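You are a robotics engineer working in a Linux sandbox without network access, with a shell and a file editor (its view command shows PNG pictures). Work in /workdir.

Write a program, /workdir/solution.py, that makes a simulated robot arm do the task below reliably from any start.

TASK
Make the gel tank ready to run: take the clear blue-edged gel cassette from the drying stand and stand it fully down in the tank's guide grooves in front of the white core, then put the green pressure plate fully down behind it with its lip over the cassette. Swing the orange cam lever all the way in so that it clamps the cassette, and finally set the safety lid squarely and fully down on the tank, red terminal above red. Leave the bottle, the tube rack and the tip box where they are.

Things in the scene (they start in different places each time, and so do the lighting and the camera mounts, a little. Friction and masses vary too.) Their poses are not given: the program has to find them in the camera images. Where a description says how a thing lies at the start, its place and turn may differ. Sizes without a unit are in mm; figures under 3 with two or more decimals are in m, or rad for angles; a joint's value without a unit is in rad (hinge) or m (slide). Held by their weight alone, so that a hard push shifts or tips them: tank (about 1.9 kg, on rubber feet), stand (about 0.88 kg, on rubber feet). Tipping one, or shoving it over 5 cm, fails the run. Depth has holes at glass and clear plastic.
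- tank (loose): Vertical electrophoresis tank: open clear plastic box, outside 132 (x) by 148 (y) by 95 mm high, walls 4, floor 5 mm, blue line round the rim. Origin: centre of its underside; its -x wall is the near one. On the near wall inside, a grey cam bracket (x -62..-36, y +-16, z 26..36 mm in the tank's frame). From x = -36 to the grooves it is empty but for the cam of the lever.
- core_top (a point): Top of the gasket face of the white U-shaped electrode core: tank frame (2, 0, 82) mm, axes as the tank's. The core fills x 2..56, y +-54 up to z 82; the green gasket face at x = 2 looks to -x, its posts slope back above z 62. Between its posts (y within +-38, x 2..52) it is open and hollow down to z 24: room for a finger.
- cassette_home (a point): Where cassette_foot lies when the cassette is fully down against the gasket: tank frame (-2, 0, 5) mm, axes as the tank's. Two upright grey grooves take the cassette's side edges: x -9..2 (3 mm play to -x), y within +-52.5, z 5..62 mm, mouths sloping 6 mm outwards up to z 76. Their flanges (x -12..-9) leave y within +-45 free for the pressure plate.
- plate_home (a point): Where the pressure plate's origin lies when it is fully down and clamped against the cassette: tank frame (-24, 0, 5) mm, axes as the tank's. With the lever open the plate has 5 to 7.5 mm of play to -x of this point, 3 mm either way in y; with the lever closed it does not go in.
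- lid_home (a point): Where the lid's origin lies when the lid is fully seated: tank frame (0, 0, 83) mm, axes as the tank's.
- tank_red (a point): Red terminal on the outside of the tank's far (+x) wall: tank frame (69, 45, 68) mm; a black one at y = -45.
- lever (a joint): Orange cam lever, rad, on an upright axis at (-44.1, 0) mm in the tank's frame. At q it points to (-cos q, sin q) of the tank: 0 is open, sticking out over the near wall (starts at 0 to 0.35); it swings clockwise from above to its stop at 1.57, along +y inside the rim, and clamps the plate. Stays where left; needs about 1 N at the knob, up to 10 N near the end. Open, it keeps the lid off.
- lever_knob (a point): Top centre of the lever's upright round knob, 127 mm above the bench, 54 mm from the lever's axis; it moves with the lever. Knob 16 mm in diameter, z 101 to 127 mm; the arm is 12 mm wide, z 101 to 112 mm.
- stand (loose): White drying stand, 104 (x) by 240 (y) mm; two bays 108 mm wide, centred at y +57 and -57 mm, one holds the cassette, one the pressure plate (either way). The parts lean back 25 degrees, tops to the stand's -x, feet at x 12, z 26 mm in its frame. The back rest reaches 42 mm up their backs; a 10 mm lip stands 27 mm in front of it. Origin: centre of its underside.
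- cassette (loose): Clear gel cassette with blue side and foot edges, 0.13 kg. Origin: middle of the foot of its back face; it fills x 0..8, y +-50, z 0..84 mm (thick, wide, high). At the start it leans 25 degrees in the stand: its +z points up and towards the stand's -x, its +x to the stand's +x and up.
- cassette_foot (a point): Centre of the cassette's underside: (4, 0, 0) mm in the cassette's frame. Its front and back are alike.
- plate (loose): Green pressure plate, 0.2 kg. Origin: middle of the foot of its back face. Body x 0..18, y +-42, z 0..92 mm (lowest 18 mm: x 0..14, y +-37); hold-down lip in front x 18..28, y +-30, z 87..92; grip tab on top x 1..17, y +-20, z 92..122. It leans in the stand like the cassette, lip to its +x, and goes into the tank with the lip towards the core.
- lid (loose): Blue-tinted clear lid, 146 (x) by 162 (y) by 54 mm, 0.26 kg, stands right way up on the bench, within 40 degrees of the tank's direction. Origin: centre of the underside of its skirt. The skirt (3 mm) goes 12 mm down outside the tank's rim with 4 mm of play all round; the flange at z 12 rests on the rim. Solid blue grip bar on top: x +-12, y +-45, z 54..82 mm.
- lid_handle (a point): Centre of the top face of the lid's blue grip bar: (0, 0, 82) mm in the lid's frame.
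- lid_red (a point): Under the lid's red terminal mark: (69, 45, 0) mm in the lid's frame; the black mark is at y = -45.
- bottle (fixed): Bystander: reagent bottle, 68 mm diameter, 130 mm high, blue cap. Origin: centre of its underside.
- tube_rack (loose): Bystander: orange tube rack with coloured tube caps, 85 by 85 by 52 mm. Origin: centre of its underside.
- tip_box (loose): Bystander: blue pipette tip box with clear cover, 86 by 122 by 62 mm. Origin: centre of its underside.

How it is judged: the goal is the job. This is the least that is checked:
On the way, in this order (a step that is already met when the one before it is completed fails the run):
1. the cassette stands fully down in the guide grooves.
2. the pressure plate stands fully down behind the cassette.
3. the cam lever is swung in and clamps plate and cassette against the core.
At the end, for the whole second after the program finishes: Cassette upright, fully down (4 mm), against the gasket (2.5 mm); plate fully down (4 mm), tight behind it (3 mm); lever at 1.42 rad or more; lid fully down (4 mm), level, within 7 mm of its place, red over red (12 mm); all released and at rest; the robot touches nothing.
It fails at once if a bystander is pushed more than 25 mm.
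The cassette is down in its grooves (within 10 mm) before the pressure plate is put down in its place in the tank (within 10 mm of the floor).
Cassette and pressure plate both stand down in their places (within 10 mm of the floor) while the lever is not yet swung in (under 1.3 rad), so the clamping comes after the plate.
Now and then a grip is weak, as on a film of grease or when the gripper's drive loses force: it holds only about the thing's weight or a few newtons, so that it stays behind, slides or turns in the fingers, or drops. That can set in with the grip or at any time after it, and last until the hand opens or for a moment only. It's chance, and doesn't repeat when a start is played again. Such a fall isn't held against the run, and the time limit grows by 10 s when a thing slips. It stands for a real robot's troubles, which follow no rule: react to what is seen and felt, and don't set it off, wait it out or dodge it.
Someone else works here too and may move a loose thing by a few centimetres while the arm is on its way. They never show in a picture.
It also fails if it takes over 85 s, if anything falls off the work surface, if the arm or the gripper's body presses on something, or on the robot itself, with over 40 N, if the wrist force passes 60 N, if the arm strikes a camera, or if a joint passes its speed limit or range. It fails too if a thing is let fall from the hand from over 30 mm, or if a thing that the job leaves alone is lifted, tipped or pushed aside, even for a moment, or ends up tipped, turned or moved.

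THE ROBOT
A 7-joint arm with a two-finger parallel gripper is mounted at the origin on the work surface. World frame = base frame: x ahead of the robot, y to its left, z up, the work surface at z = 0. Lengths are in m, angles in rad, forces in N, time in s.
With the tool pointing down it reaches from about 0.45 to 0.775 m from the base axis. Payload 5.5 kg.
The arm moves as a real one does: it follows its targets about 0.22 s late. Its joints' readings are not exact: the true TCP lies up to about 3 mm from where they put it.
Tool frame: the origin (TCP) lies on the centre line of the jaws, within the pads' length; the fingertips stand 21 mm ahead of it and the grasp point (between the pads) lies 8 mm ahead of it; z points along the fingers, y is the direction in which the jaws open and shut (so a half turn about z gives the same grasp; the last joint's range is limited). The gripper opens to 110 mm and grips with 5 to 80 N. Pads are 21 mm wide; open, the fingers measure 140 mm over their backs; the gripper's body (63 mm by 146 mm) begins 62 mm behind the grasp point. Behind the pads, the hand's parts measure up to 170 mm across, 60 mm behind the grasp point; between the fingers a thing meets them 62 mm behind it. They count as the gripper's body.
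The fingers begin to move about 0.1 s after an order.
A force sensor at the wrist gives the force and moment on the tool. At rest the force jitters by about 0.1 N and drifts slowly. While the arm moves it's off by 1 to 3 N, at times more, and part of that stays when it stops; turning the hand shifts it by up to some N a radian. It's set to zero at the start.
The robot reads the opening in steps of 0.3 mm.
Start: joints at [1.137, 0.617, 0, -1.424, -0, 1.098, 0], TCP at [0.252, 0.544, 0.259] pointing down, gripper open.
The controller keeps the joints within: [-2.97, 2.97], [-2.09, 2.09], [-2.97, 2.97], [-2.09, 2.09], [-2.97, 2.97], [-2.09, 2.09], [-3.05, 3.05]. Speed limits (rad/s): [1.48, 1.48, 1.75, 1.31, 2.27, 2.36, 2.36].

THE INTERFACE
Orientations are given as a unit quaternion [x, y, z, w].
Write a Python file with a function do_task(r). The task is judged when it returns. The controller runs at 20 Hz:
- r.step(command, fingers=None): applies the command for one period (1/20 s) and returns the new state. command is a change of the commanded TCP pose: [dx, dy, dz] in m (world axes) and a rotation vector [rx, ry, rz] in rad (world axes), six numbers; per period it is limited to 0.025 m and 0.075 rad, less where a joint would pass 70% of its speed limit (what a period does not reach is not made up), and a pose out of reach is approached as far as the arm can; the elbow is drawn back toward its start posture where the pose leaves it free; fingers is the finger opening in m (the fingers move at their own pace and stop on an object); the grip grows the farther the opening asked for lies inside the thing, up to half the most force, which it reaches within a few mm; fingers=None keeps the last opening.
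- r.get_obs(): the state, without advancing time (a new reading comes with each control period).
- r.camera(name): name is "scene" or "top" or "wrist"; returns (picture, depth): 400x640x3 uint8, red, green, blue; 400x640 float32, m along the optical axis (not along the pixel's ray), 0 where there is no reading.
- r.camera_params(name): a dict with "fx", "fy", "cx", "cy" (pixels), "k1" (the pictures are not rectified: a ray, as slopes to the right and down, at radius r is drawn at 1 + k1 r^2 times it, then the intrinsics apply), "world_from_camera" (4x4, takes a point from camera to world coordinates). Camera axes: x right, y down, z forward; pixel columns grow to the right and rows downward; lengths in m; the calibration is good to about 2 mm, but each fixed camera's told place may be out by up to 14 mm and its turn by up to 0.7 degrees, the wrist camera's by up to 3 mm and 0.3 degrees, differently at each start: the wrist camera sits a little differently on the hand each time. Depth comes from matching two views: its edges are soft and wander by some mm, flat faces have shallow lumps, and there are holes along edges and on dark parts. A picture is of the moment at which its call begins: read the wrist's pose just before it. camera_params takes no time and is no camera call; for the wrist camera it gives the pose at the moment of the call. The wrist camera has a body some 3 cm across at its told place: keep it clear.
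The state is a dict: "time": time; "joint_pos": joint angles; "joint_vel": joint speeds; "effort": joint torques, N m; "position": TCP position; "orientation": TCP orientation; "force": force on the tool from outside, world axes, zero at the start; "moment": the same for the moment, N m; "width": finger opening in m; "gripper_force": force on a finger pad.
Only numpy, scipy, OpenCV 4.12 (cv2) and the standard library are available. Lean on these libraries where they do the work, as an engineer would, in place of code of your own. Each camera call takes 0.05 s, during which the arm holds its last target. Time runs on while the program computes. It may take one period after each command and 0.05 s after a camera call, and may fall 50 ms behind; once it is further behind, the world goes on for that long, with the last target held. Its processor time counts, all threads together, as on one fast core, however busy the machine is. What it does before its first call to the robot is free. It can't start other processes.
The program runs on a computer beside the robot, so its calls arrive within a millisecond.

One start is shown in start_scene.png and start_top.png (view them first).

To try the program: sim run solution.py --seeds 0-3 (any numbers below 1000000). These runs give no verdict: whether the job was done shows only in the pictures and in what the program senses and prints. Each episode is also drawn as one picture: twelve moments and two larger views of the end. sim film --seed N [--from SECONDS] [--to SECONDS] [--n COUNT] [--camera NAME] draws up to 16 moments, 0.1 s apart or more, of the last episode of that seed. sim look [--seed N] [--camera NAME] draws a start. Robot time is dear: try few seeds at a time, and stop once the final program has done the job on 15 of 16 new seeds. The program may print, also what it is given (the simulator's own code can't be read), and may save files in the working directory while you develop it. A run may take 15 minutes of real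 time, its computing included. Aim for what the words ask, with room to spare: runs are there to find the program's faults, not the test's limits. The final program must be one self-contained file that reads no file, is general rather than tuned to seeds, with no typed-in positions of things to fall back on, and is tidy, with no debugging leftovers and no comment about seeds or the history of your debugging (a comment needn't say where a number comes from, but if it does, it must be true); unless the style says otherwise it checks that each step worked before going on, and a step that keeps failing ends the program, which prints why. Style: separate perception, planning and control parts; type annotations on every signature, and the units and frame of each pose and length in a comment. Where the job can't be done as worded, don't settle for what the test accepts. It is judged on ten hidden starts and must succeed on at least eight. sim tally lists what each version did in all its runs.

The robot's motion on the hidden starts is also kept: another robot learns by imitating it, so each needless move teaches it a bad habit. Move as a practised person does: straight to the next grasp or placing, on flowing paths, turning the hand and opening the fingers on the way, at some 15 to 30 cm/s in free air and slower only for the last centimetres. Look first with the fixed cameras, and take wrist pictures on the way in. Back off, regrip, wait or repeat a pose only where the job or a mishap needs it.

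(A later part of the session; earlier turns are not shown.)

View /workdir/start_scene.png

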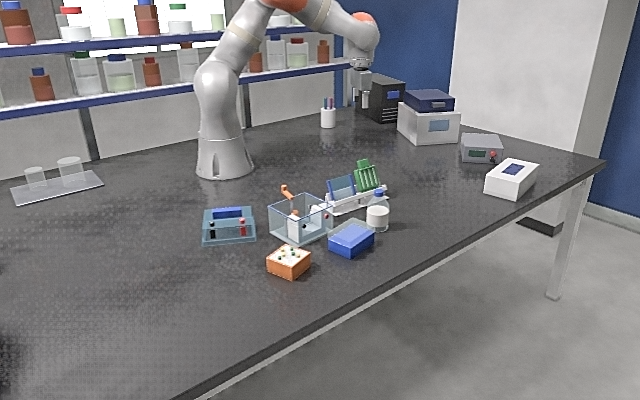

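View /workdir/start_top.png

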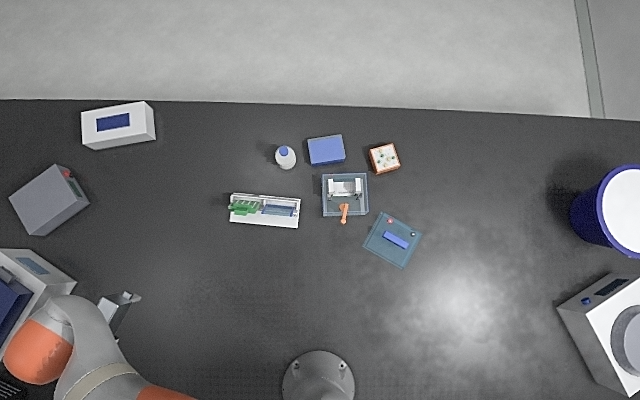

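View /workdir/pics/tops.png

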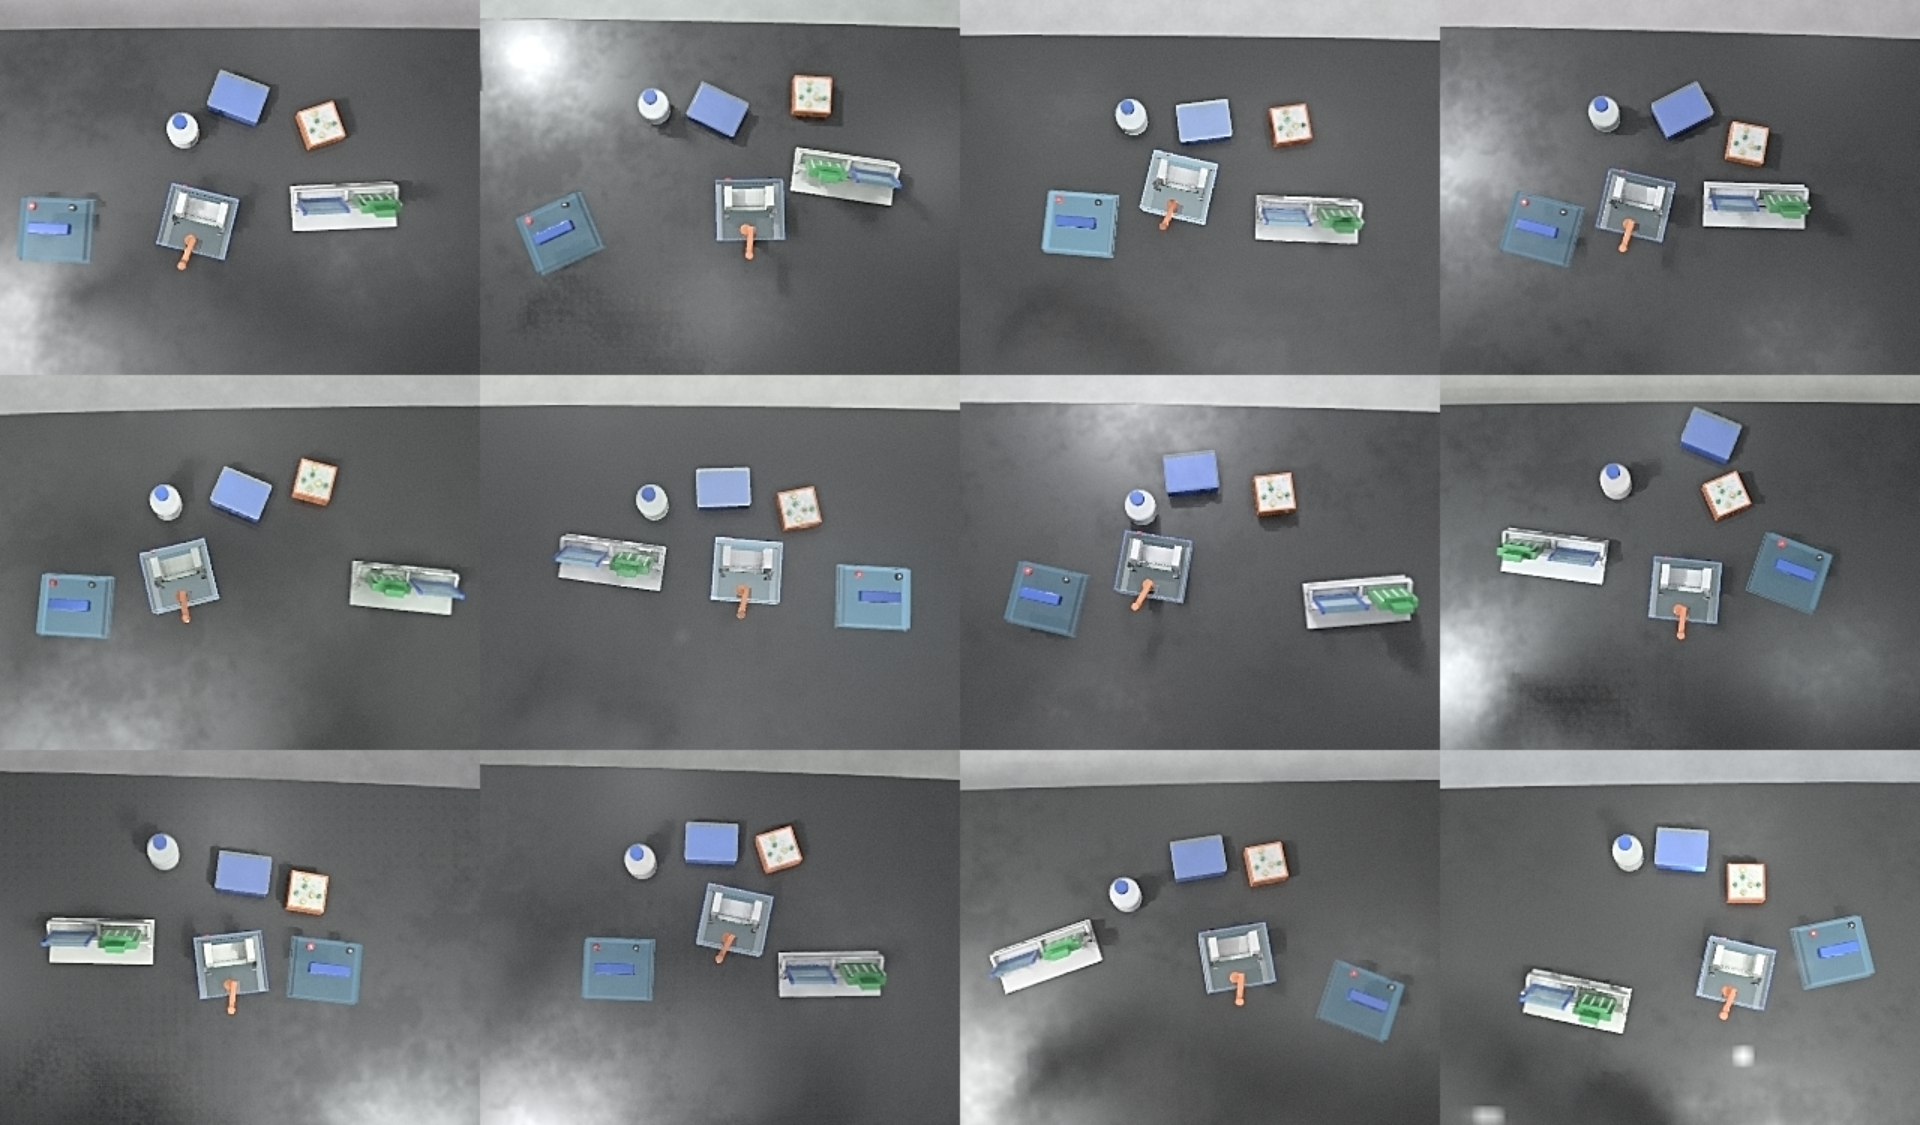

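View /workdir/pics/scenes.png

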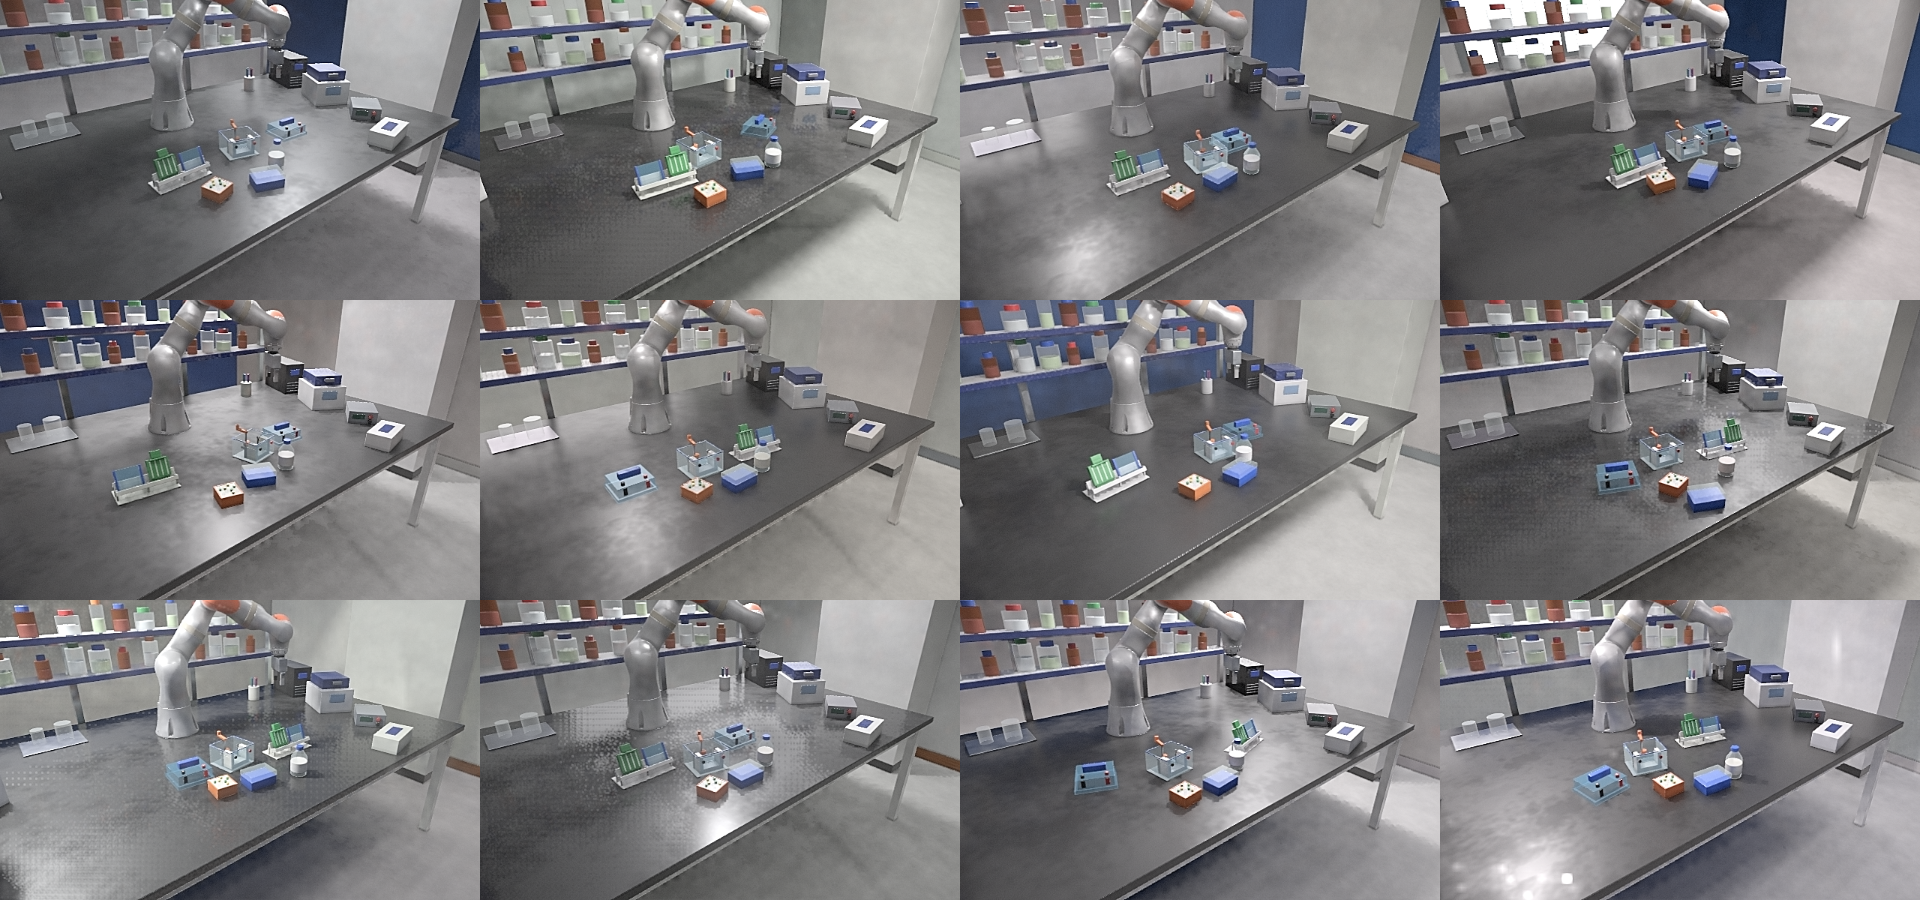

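```bash
cd /workdir; cat > dev/util.py <<'E'
import numpy as np, cv2
def rays(p):
    u,v=np.meshgrid(np.arange(640.),np.arange(400.))
    xd=(u-p['cx'])/p['fx']; yd=(v-p['cy'])/p['fy']
    x,y=xd.copy(),yd.copy()
    for _ in range(8):
        s=1+p['k1']*(x*x+y*y); x=xd/s; y=yd/s
    return np.dstack([x,y,np.ones_like(x)])
def cloud(p,dep):
    T=p['world_from_camera']
    return (rays(p)*dep[...,None])@T[:3,:3].T+T[:3,3]
def hmap(p,dep,lo=-0.02,hi=0.15):
    z=cloud(p,dep)[...,2]
    im=cv2.applyColorMap(np.clip((z-lo)/(hi-lo)*255,0,255).astype(np.uint8),cv2.COLORMAP_TURBO); im[dep==0]=0
    return im
E
cat > dev/v1.py <<'E'
import pickle,glob,cv2,numpy as np
from util import *
fs=sorted(glob.glob('data/start_*'))
d=pickle.load(open(fs[0],'rb'))
p,im,dep=d['top']
a=np.hstack([im[120:290,170:460,::-1],hmap(p,dep)[120:290,170:460]])
a=cv2.resize(a,None,fx=3,fy=3,interpolation=cv2.INTER_NEAREST)
p,im,dep=d['wrist']
b=np.hstack([im[...,::-1],hmap(p,dep,-0.02,0.3)]); b=cv2.resize(b,(a.shape[1],400*a.shape[1]//1280))
cv2.imwrite('pics/a.png',np.vstack([a,b]))
from scipy.spatial.transform import Rotation as R
for f in fs:
    d=pickle.load(open(f,'rb')); o=d['obs']; T=d['wrist'][0]['world_from_camera']; M=R.from_quat(o['orientation']).as_matrix()
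    print(np.round(M.T@(T[:3,3]-o['position']),4), np.round(R.from_matrix(M.T@T[:3,:3]).as_euler('xyz',degrees=True),2), d['wrist'][0]['fx'])
    p,im,dep=d['top']; P=cloud(p,dep); m=(dep>0)&(abs(P[...,2])<0.03)&(P[...,0]>0.3)&(P[...,0]<0.9)&(abs(P[...,1])<0.5)
    A=np.c_[P[m][:,:2]-[0.6,0],np.ones(m.sum())]; c=np.linalg.lstsq(A,P[m][:,2],rcond=None)[0]; print('   plane',c.round(4),np.std(A@c-P[m][:,2]))
E
python3 dev/v1.py
```

View /workdir/pics/a.png

```text
[-0.0661  0.0221 -0.115 ] [-1.487e+01  6.000e-02 -8.996e+01] 328.97348481543514
   plane [-0.0025  0.0015  0.0032] 0.004219930395801007
[-0.0661  0.0221 -0.115 ] [-1.487e+01  6.000e-02 -8.996e+01] 328.97348481543514
   plane [-0.0008 -0.0081  0.0109] 0.003465968997499698
[-0.0661  0.0221 -0.115 ] [-1.487e+01  6.000e-02 -8.996e+01] 328.97348481543514
   plane [-0.0015 -0.0009 -0.0132] 0.007265170497458251
[-0.0661  0.0221 -0.115 ] [-1.487e+01  6.000e-02 -8.996e+01] 328.97348481543514
   plane [0.0047 0.0022 0.0061] 0.004028732237868788
[-0.0661  0.0221 -0.115 ] [-1.487e+01  6.000e-02 -8.996e+01] 328.97348481543514
   plane [-0.0021  0.0089 -0.0058] 0.005790972539557143
[-0.0661  0.0221 -0.115 ] [-1.487e+01  6.000e-02 -8.996e+01] 328.97348481543514
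   plane [ 0.0021 -0.0086  0.0082] 0.0036097873522689373
[-0.0661  0.0221 -0.115 ] [-1.487e+01  6.000e-02 -8.996e+01] 328.97348481543514
   plane [ 0.009  -0.0013  0.0074] 0.0036333416687604645
[-0.0661  0.0221 -0.115 ] [-1.487e+01  6.000e-02 -8.996e+01] 328.97348481543514
   plane [ 0.0015  0.0007 -0.0086] 0.005827079563102494
[-0.0661  0.0221 -0.115 ] [-1.487e+01  6.000e-02 -8.996e+01] 328.97348481543514
   plane [-0.0005  0.0005  0.006 ] 0.003910040735958726
[-0.0661  0.0221 -0.115 ] [-1.487e+01  6.000e-02 -8.996e+01] 328.97348481543514
   plane [-0.0019  0.0068 -0.0022] 0.005227737789456248
[-0.0661  0.0221 -0.115 ] [-1.487e+01  6.000e-02 -8.996e+01] 328.97348481543514
   plane [ 0.0041 -0.0007 -0.0044] 0.005239947107148603
[-0.0661  0.0221 -0.115 ] [-1.487e+01  6.000e-02 -8.996e+01] 328.97348481543514
   plane [-0.0078 -0.0013  0.0025] 0.0044076203283178635
```

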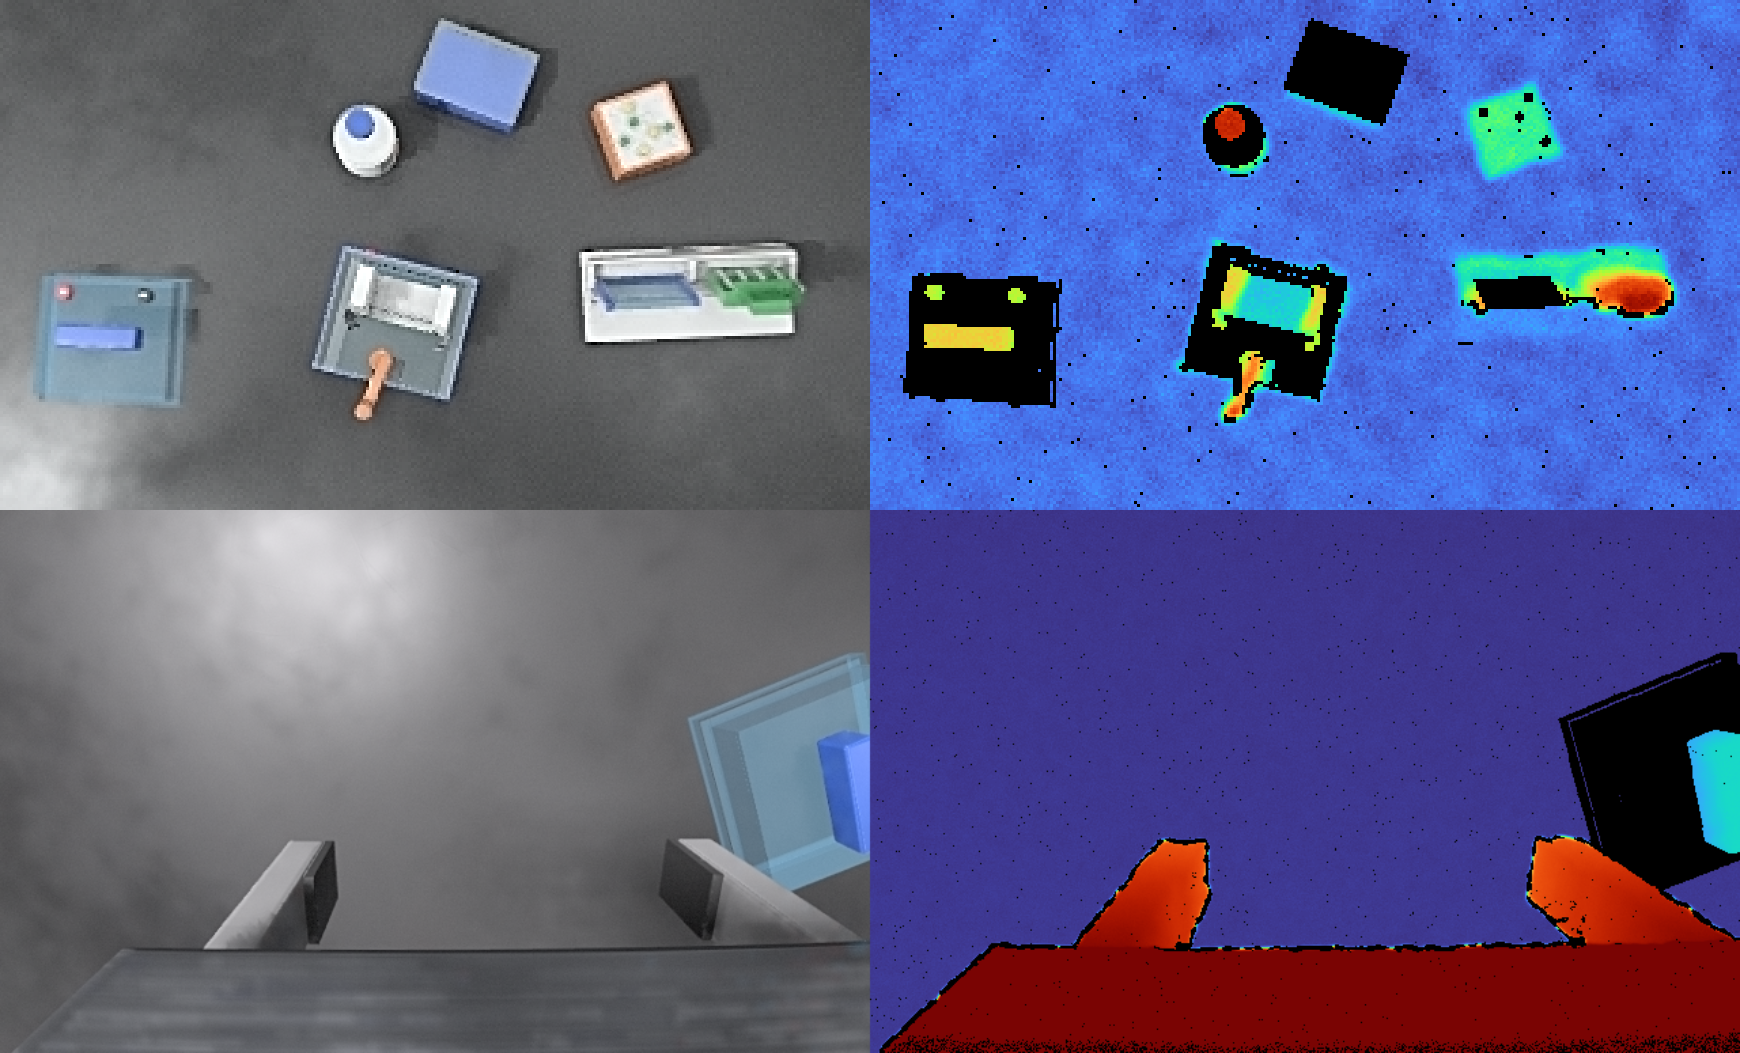

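```bash
cd /workdir; cat > dev/probe1.py <<'E'
import numpy as np, pickle, time
from scipy.spatial.transform import Rotation as R
def ori(yaw,tilt=0):
    A=R.from_matrix(np.array([[0,1,0],[1,0,0],[0,0,-1.]]))
    return R.from_euler('z',yaw)*R.from_euler('y',-tilt)*A
def do_task(r):
    o=r.get_obs(); cp=o['position'].copy(); cr=R.from_quat(o['orientation']); shots=[]; log=[]
    def shot(tag):
        o=r.get_obs(); p=r.camera_params('wrist'); shots.append((tag,o,p)+tuple(r.camera('wrist')))
    def go(p,rot,f=None,tag=None,mid=False):
        nonlocal cp,cr
        p=np.array(p); p0,r0=cp.copy(),cr; dv=(rot*r0.inv()).as_rotvec()
        n=int(max(np.linalg.norm(p-p0)/0.2,np.linalg.norm(dv)/0.8,0.6)*20)
        for i in range(1,n+1):
            s=i/n; s=s*s*(3-2*s); q=p0+s*(p-p0); rr=R.from_rotvec(dv*s)*r0
            o=r.step(np.r_[q-cp,(rr*cr.inv()).as_rotvec()],f); cp,cr=q,rr; log.append((o,cp,cr.as_quat()))
            if mid and i==n*2//3: shot(tag+'_mov')
        for i in range(12): o=r.step(np.zeros(6)); log.append((o,cp,cr.as_quat()))
        print(tag,o['time'],(o['position']-cp).round(4),o['joint_pos'].round(2),o['force'].round(2),o['width'])
        shot(tag)
    go([0.55,0.36,0.22],ori(np.radians(60)),None,'lid_hi')
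    go([0.53,0.39,0.14],ori(0),0.06,'lid')
    go([0.55,0.08,0.25],ori(-0.25),0.04,'tank_hi',True)
    go([0.56,0.08,0.16],ori(-0.25),0.03,'tank')
    go([0.50,0.09,0.16],ori(1.3),0.0,'lever')
    go([0.53,-0.19,0.24],ori(0,0.2),0.04,'stand_hi',True)
    go([0.54,-0.19,0.16],ori(0,0.436),0.04,'cass')
    go([0.53,-0.30,0.19],ori(0,0.436),0.04,'plate')
    pickle.dump((shots,log),open('/workdir/data/probe1.pkl','wb'))
E
sim run dev/probe1.py --seeds 0; cat > dev/v2.py <<'E'
import pickle,cv2,numpy as np
from util import *
shots,log=pickle.load(open('data/probe1.pkl','rb'))
rows=[np.hstack([s[3][...,::-1],hmap(s[2],s[4])]) for s in shots]
for s in shots: cv2.imwrite('pics/w_%s.png'%s[0],cv2.resize(s[3][...,::-1],None,fx=2.5,fy=2.5,interpolation=cv2.INTER_CUBIC))
cv2.imwrite('pics/a.png',np.vstack(rows[:5]));cv2.imwrite('pics/b.png',np.vstack(rows[5:]))
E
python3 dev/v2.py; ls pics
```

View /workdir/pics/a.png

View /workdir/pics/b.png

```text
seed 0: ran (16.85 s)
  peaks (forces smoothed over 0.04 s; joint_speed as a share of its limit): {'wrist_N': 1.98, 'joint_speed': 0.47}
  printed:
    lid_hi 2.65 [-0.0001  0.     -0.    ] [ 0.71  0.8  -0.23 -1.24  0.18  1.13  0.99] [ 1.04 -1.25 -0.24] 0.110495
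    lid 4.6 [ 0. -0.  0.] [ 0.78  0.9  -0.25 -1.27  0.24  0.99  2.06] [ 0.15 -1.94 -0.14] 0.059982999999999995
    tank_hi 6.9 [-0.      0.0001 -0.0001] [ 0.28  0.54 -0.19 -1.58  0.12  1.03  1.88] [-0.53 -2.12  0.19] 0.039893
    tank 8.15 [-0.     -0.      0.0002] [ 0.22  0.68 -0.11 -1.61  0.09  0.85  1.89] [-0.2  -1.87  0.07] 0.030135
    lever 10.7 [ 0. -0. -0.] [ 0.03  0.59  0.2  -1.79 -0.16  0.77  0.58] [ 1.1  -0.91 -0.1 ] 0.000574
    stand_hi 13.0 [-0.      0.0001 -0.    ] [-0.31  0.48 -0.1  -1.73  0.17  0.76  1.07] [ 0.2  -2.11  0.03] 0.039893
    cass 14.25 [-0.      0.      0.0002] [-0.55  0.57  0.16 -1.92  0.33  0.27  0.84] [-0.06 -1.97  0.33] 0.039893
    plate 15.5 [ 0.      0.0003 -0.0001] [-0.79  0.59  0.22 -1.77  0.3   0.45  0.69] [ 0.17 -2.27 -0.03] 0.039893
seed 0 drawn, picture: /workdir/pics/film_13_0.png
1 run
a.png
b.png
film_13_0.png
scenes.png
tops.png
w_cass.png
w_lever.png
w_lid.png
w_lid_hi.png
w_plate.png
w_stand_hi.png
w_stand_hi_mov.png
w_tank.png
w_tank_hi.png
w_tank_hi_mov.png
```

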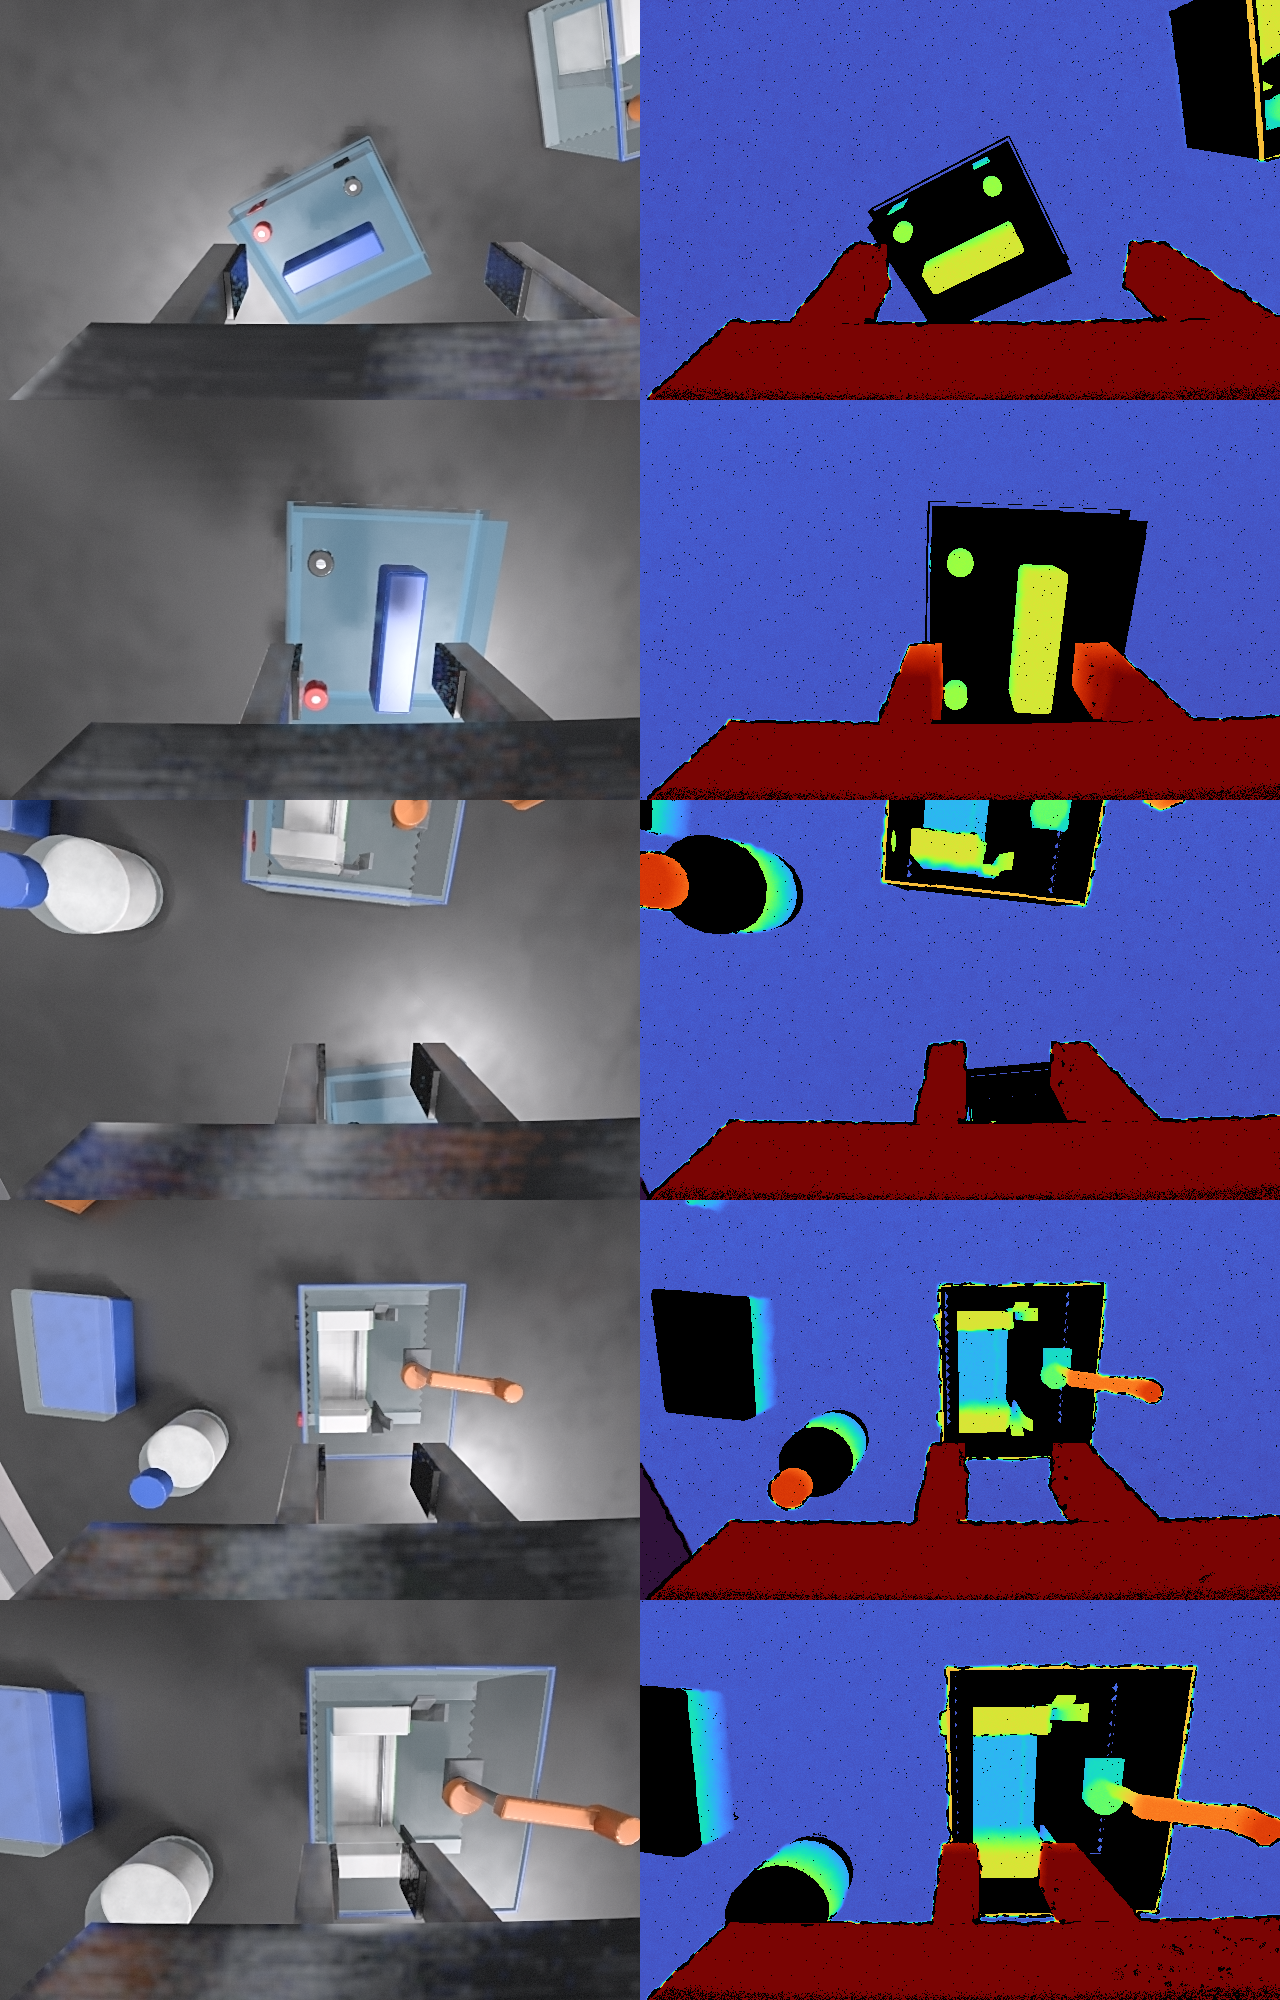

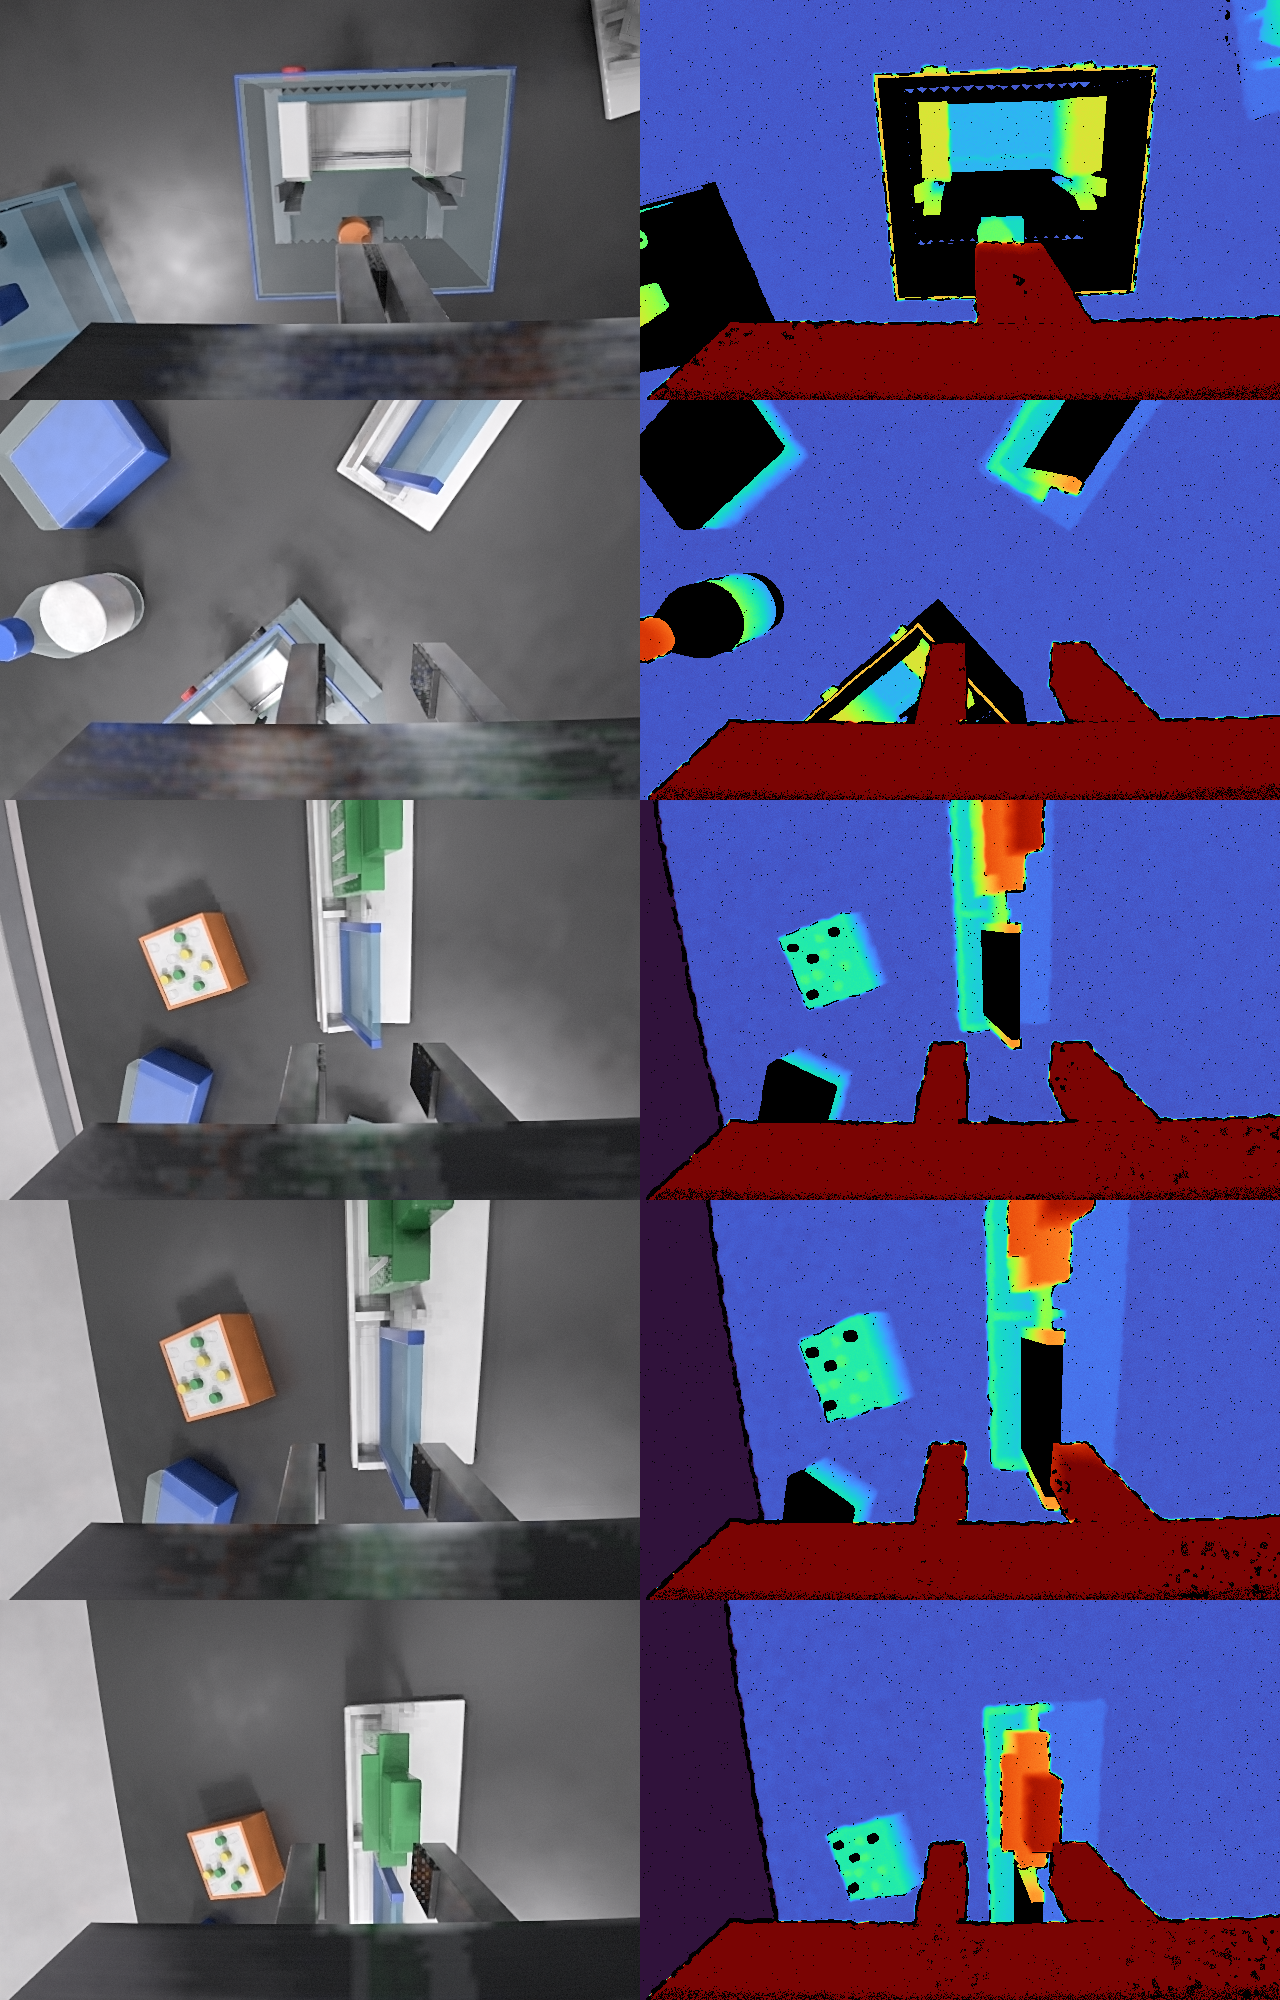

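View /workdir/pics/w_tank.png

View /workdir/pics/w_cass.png

View /workdir/pics/film_13_0.png

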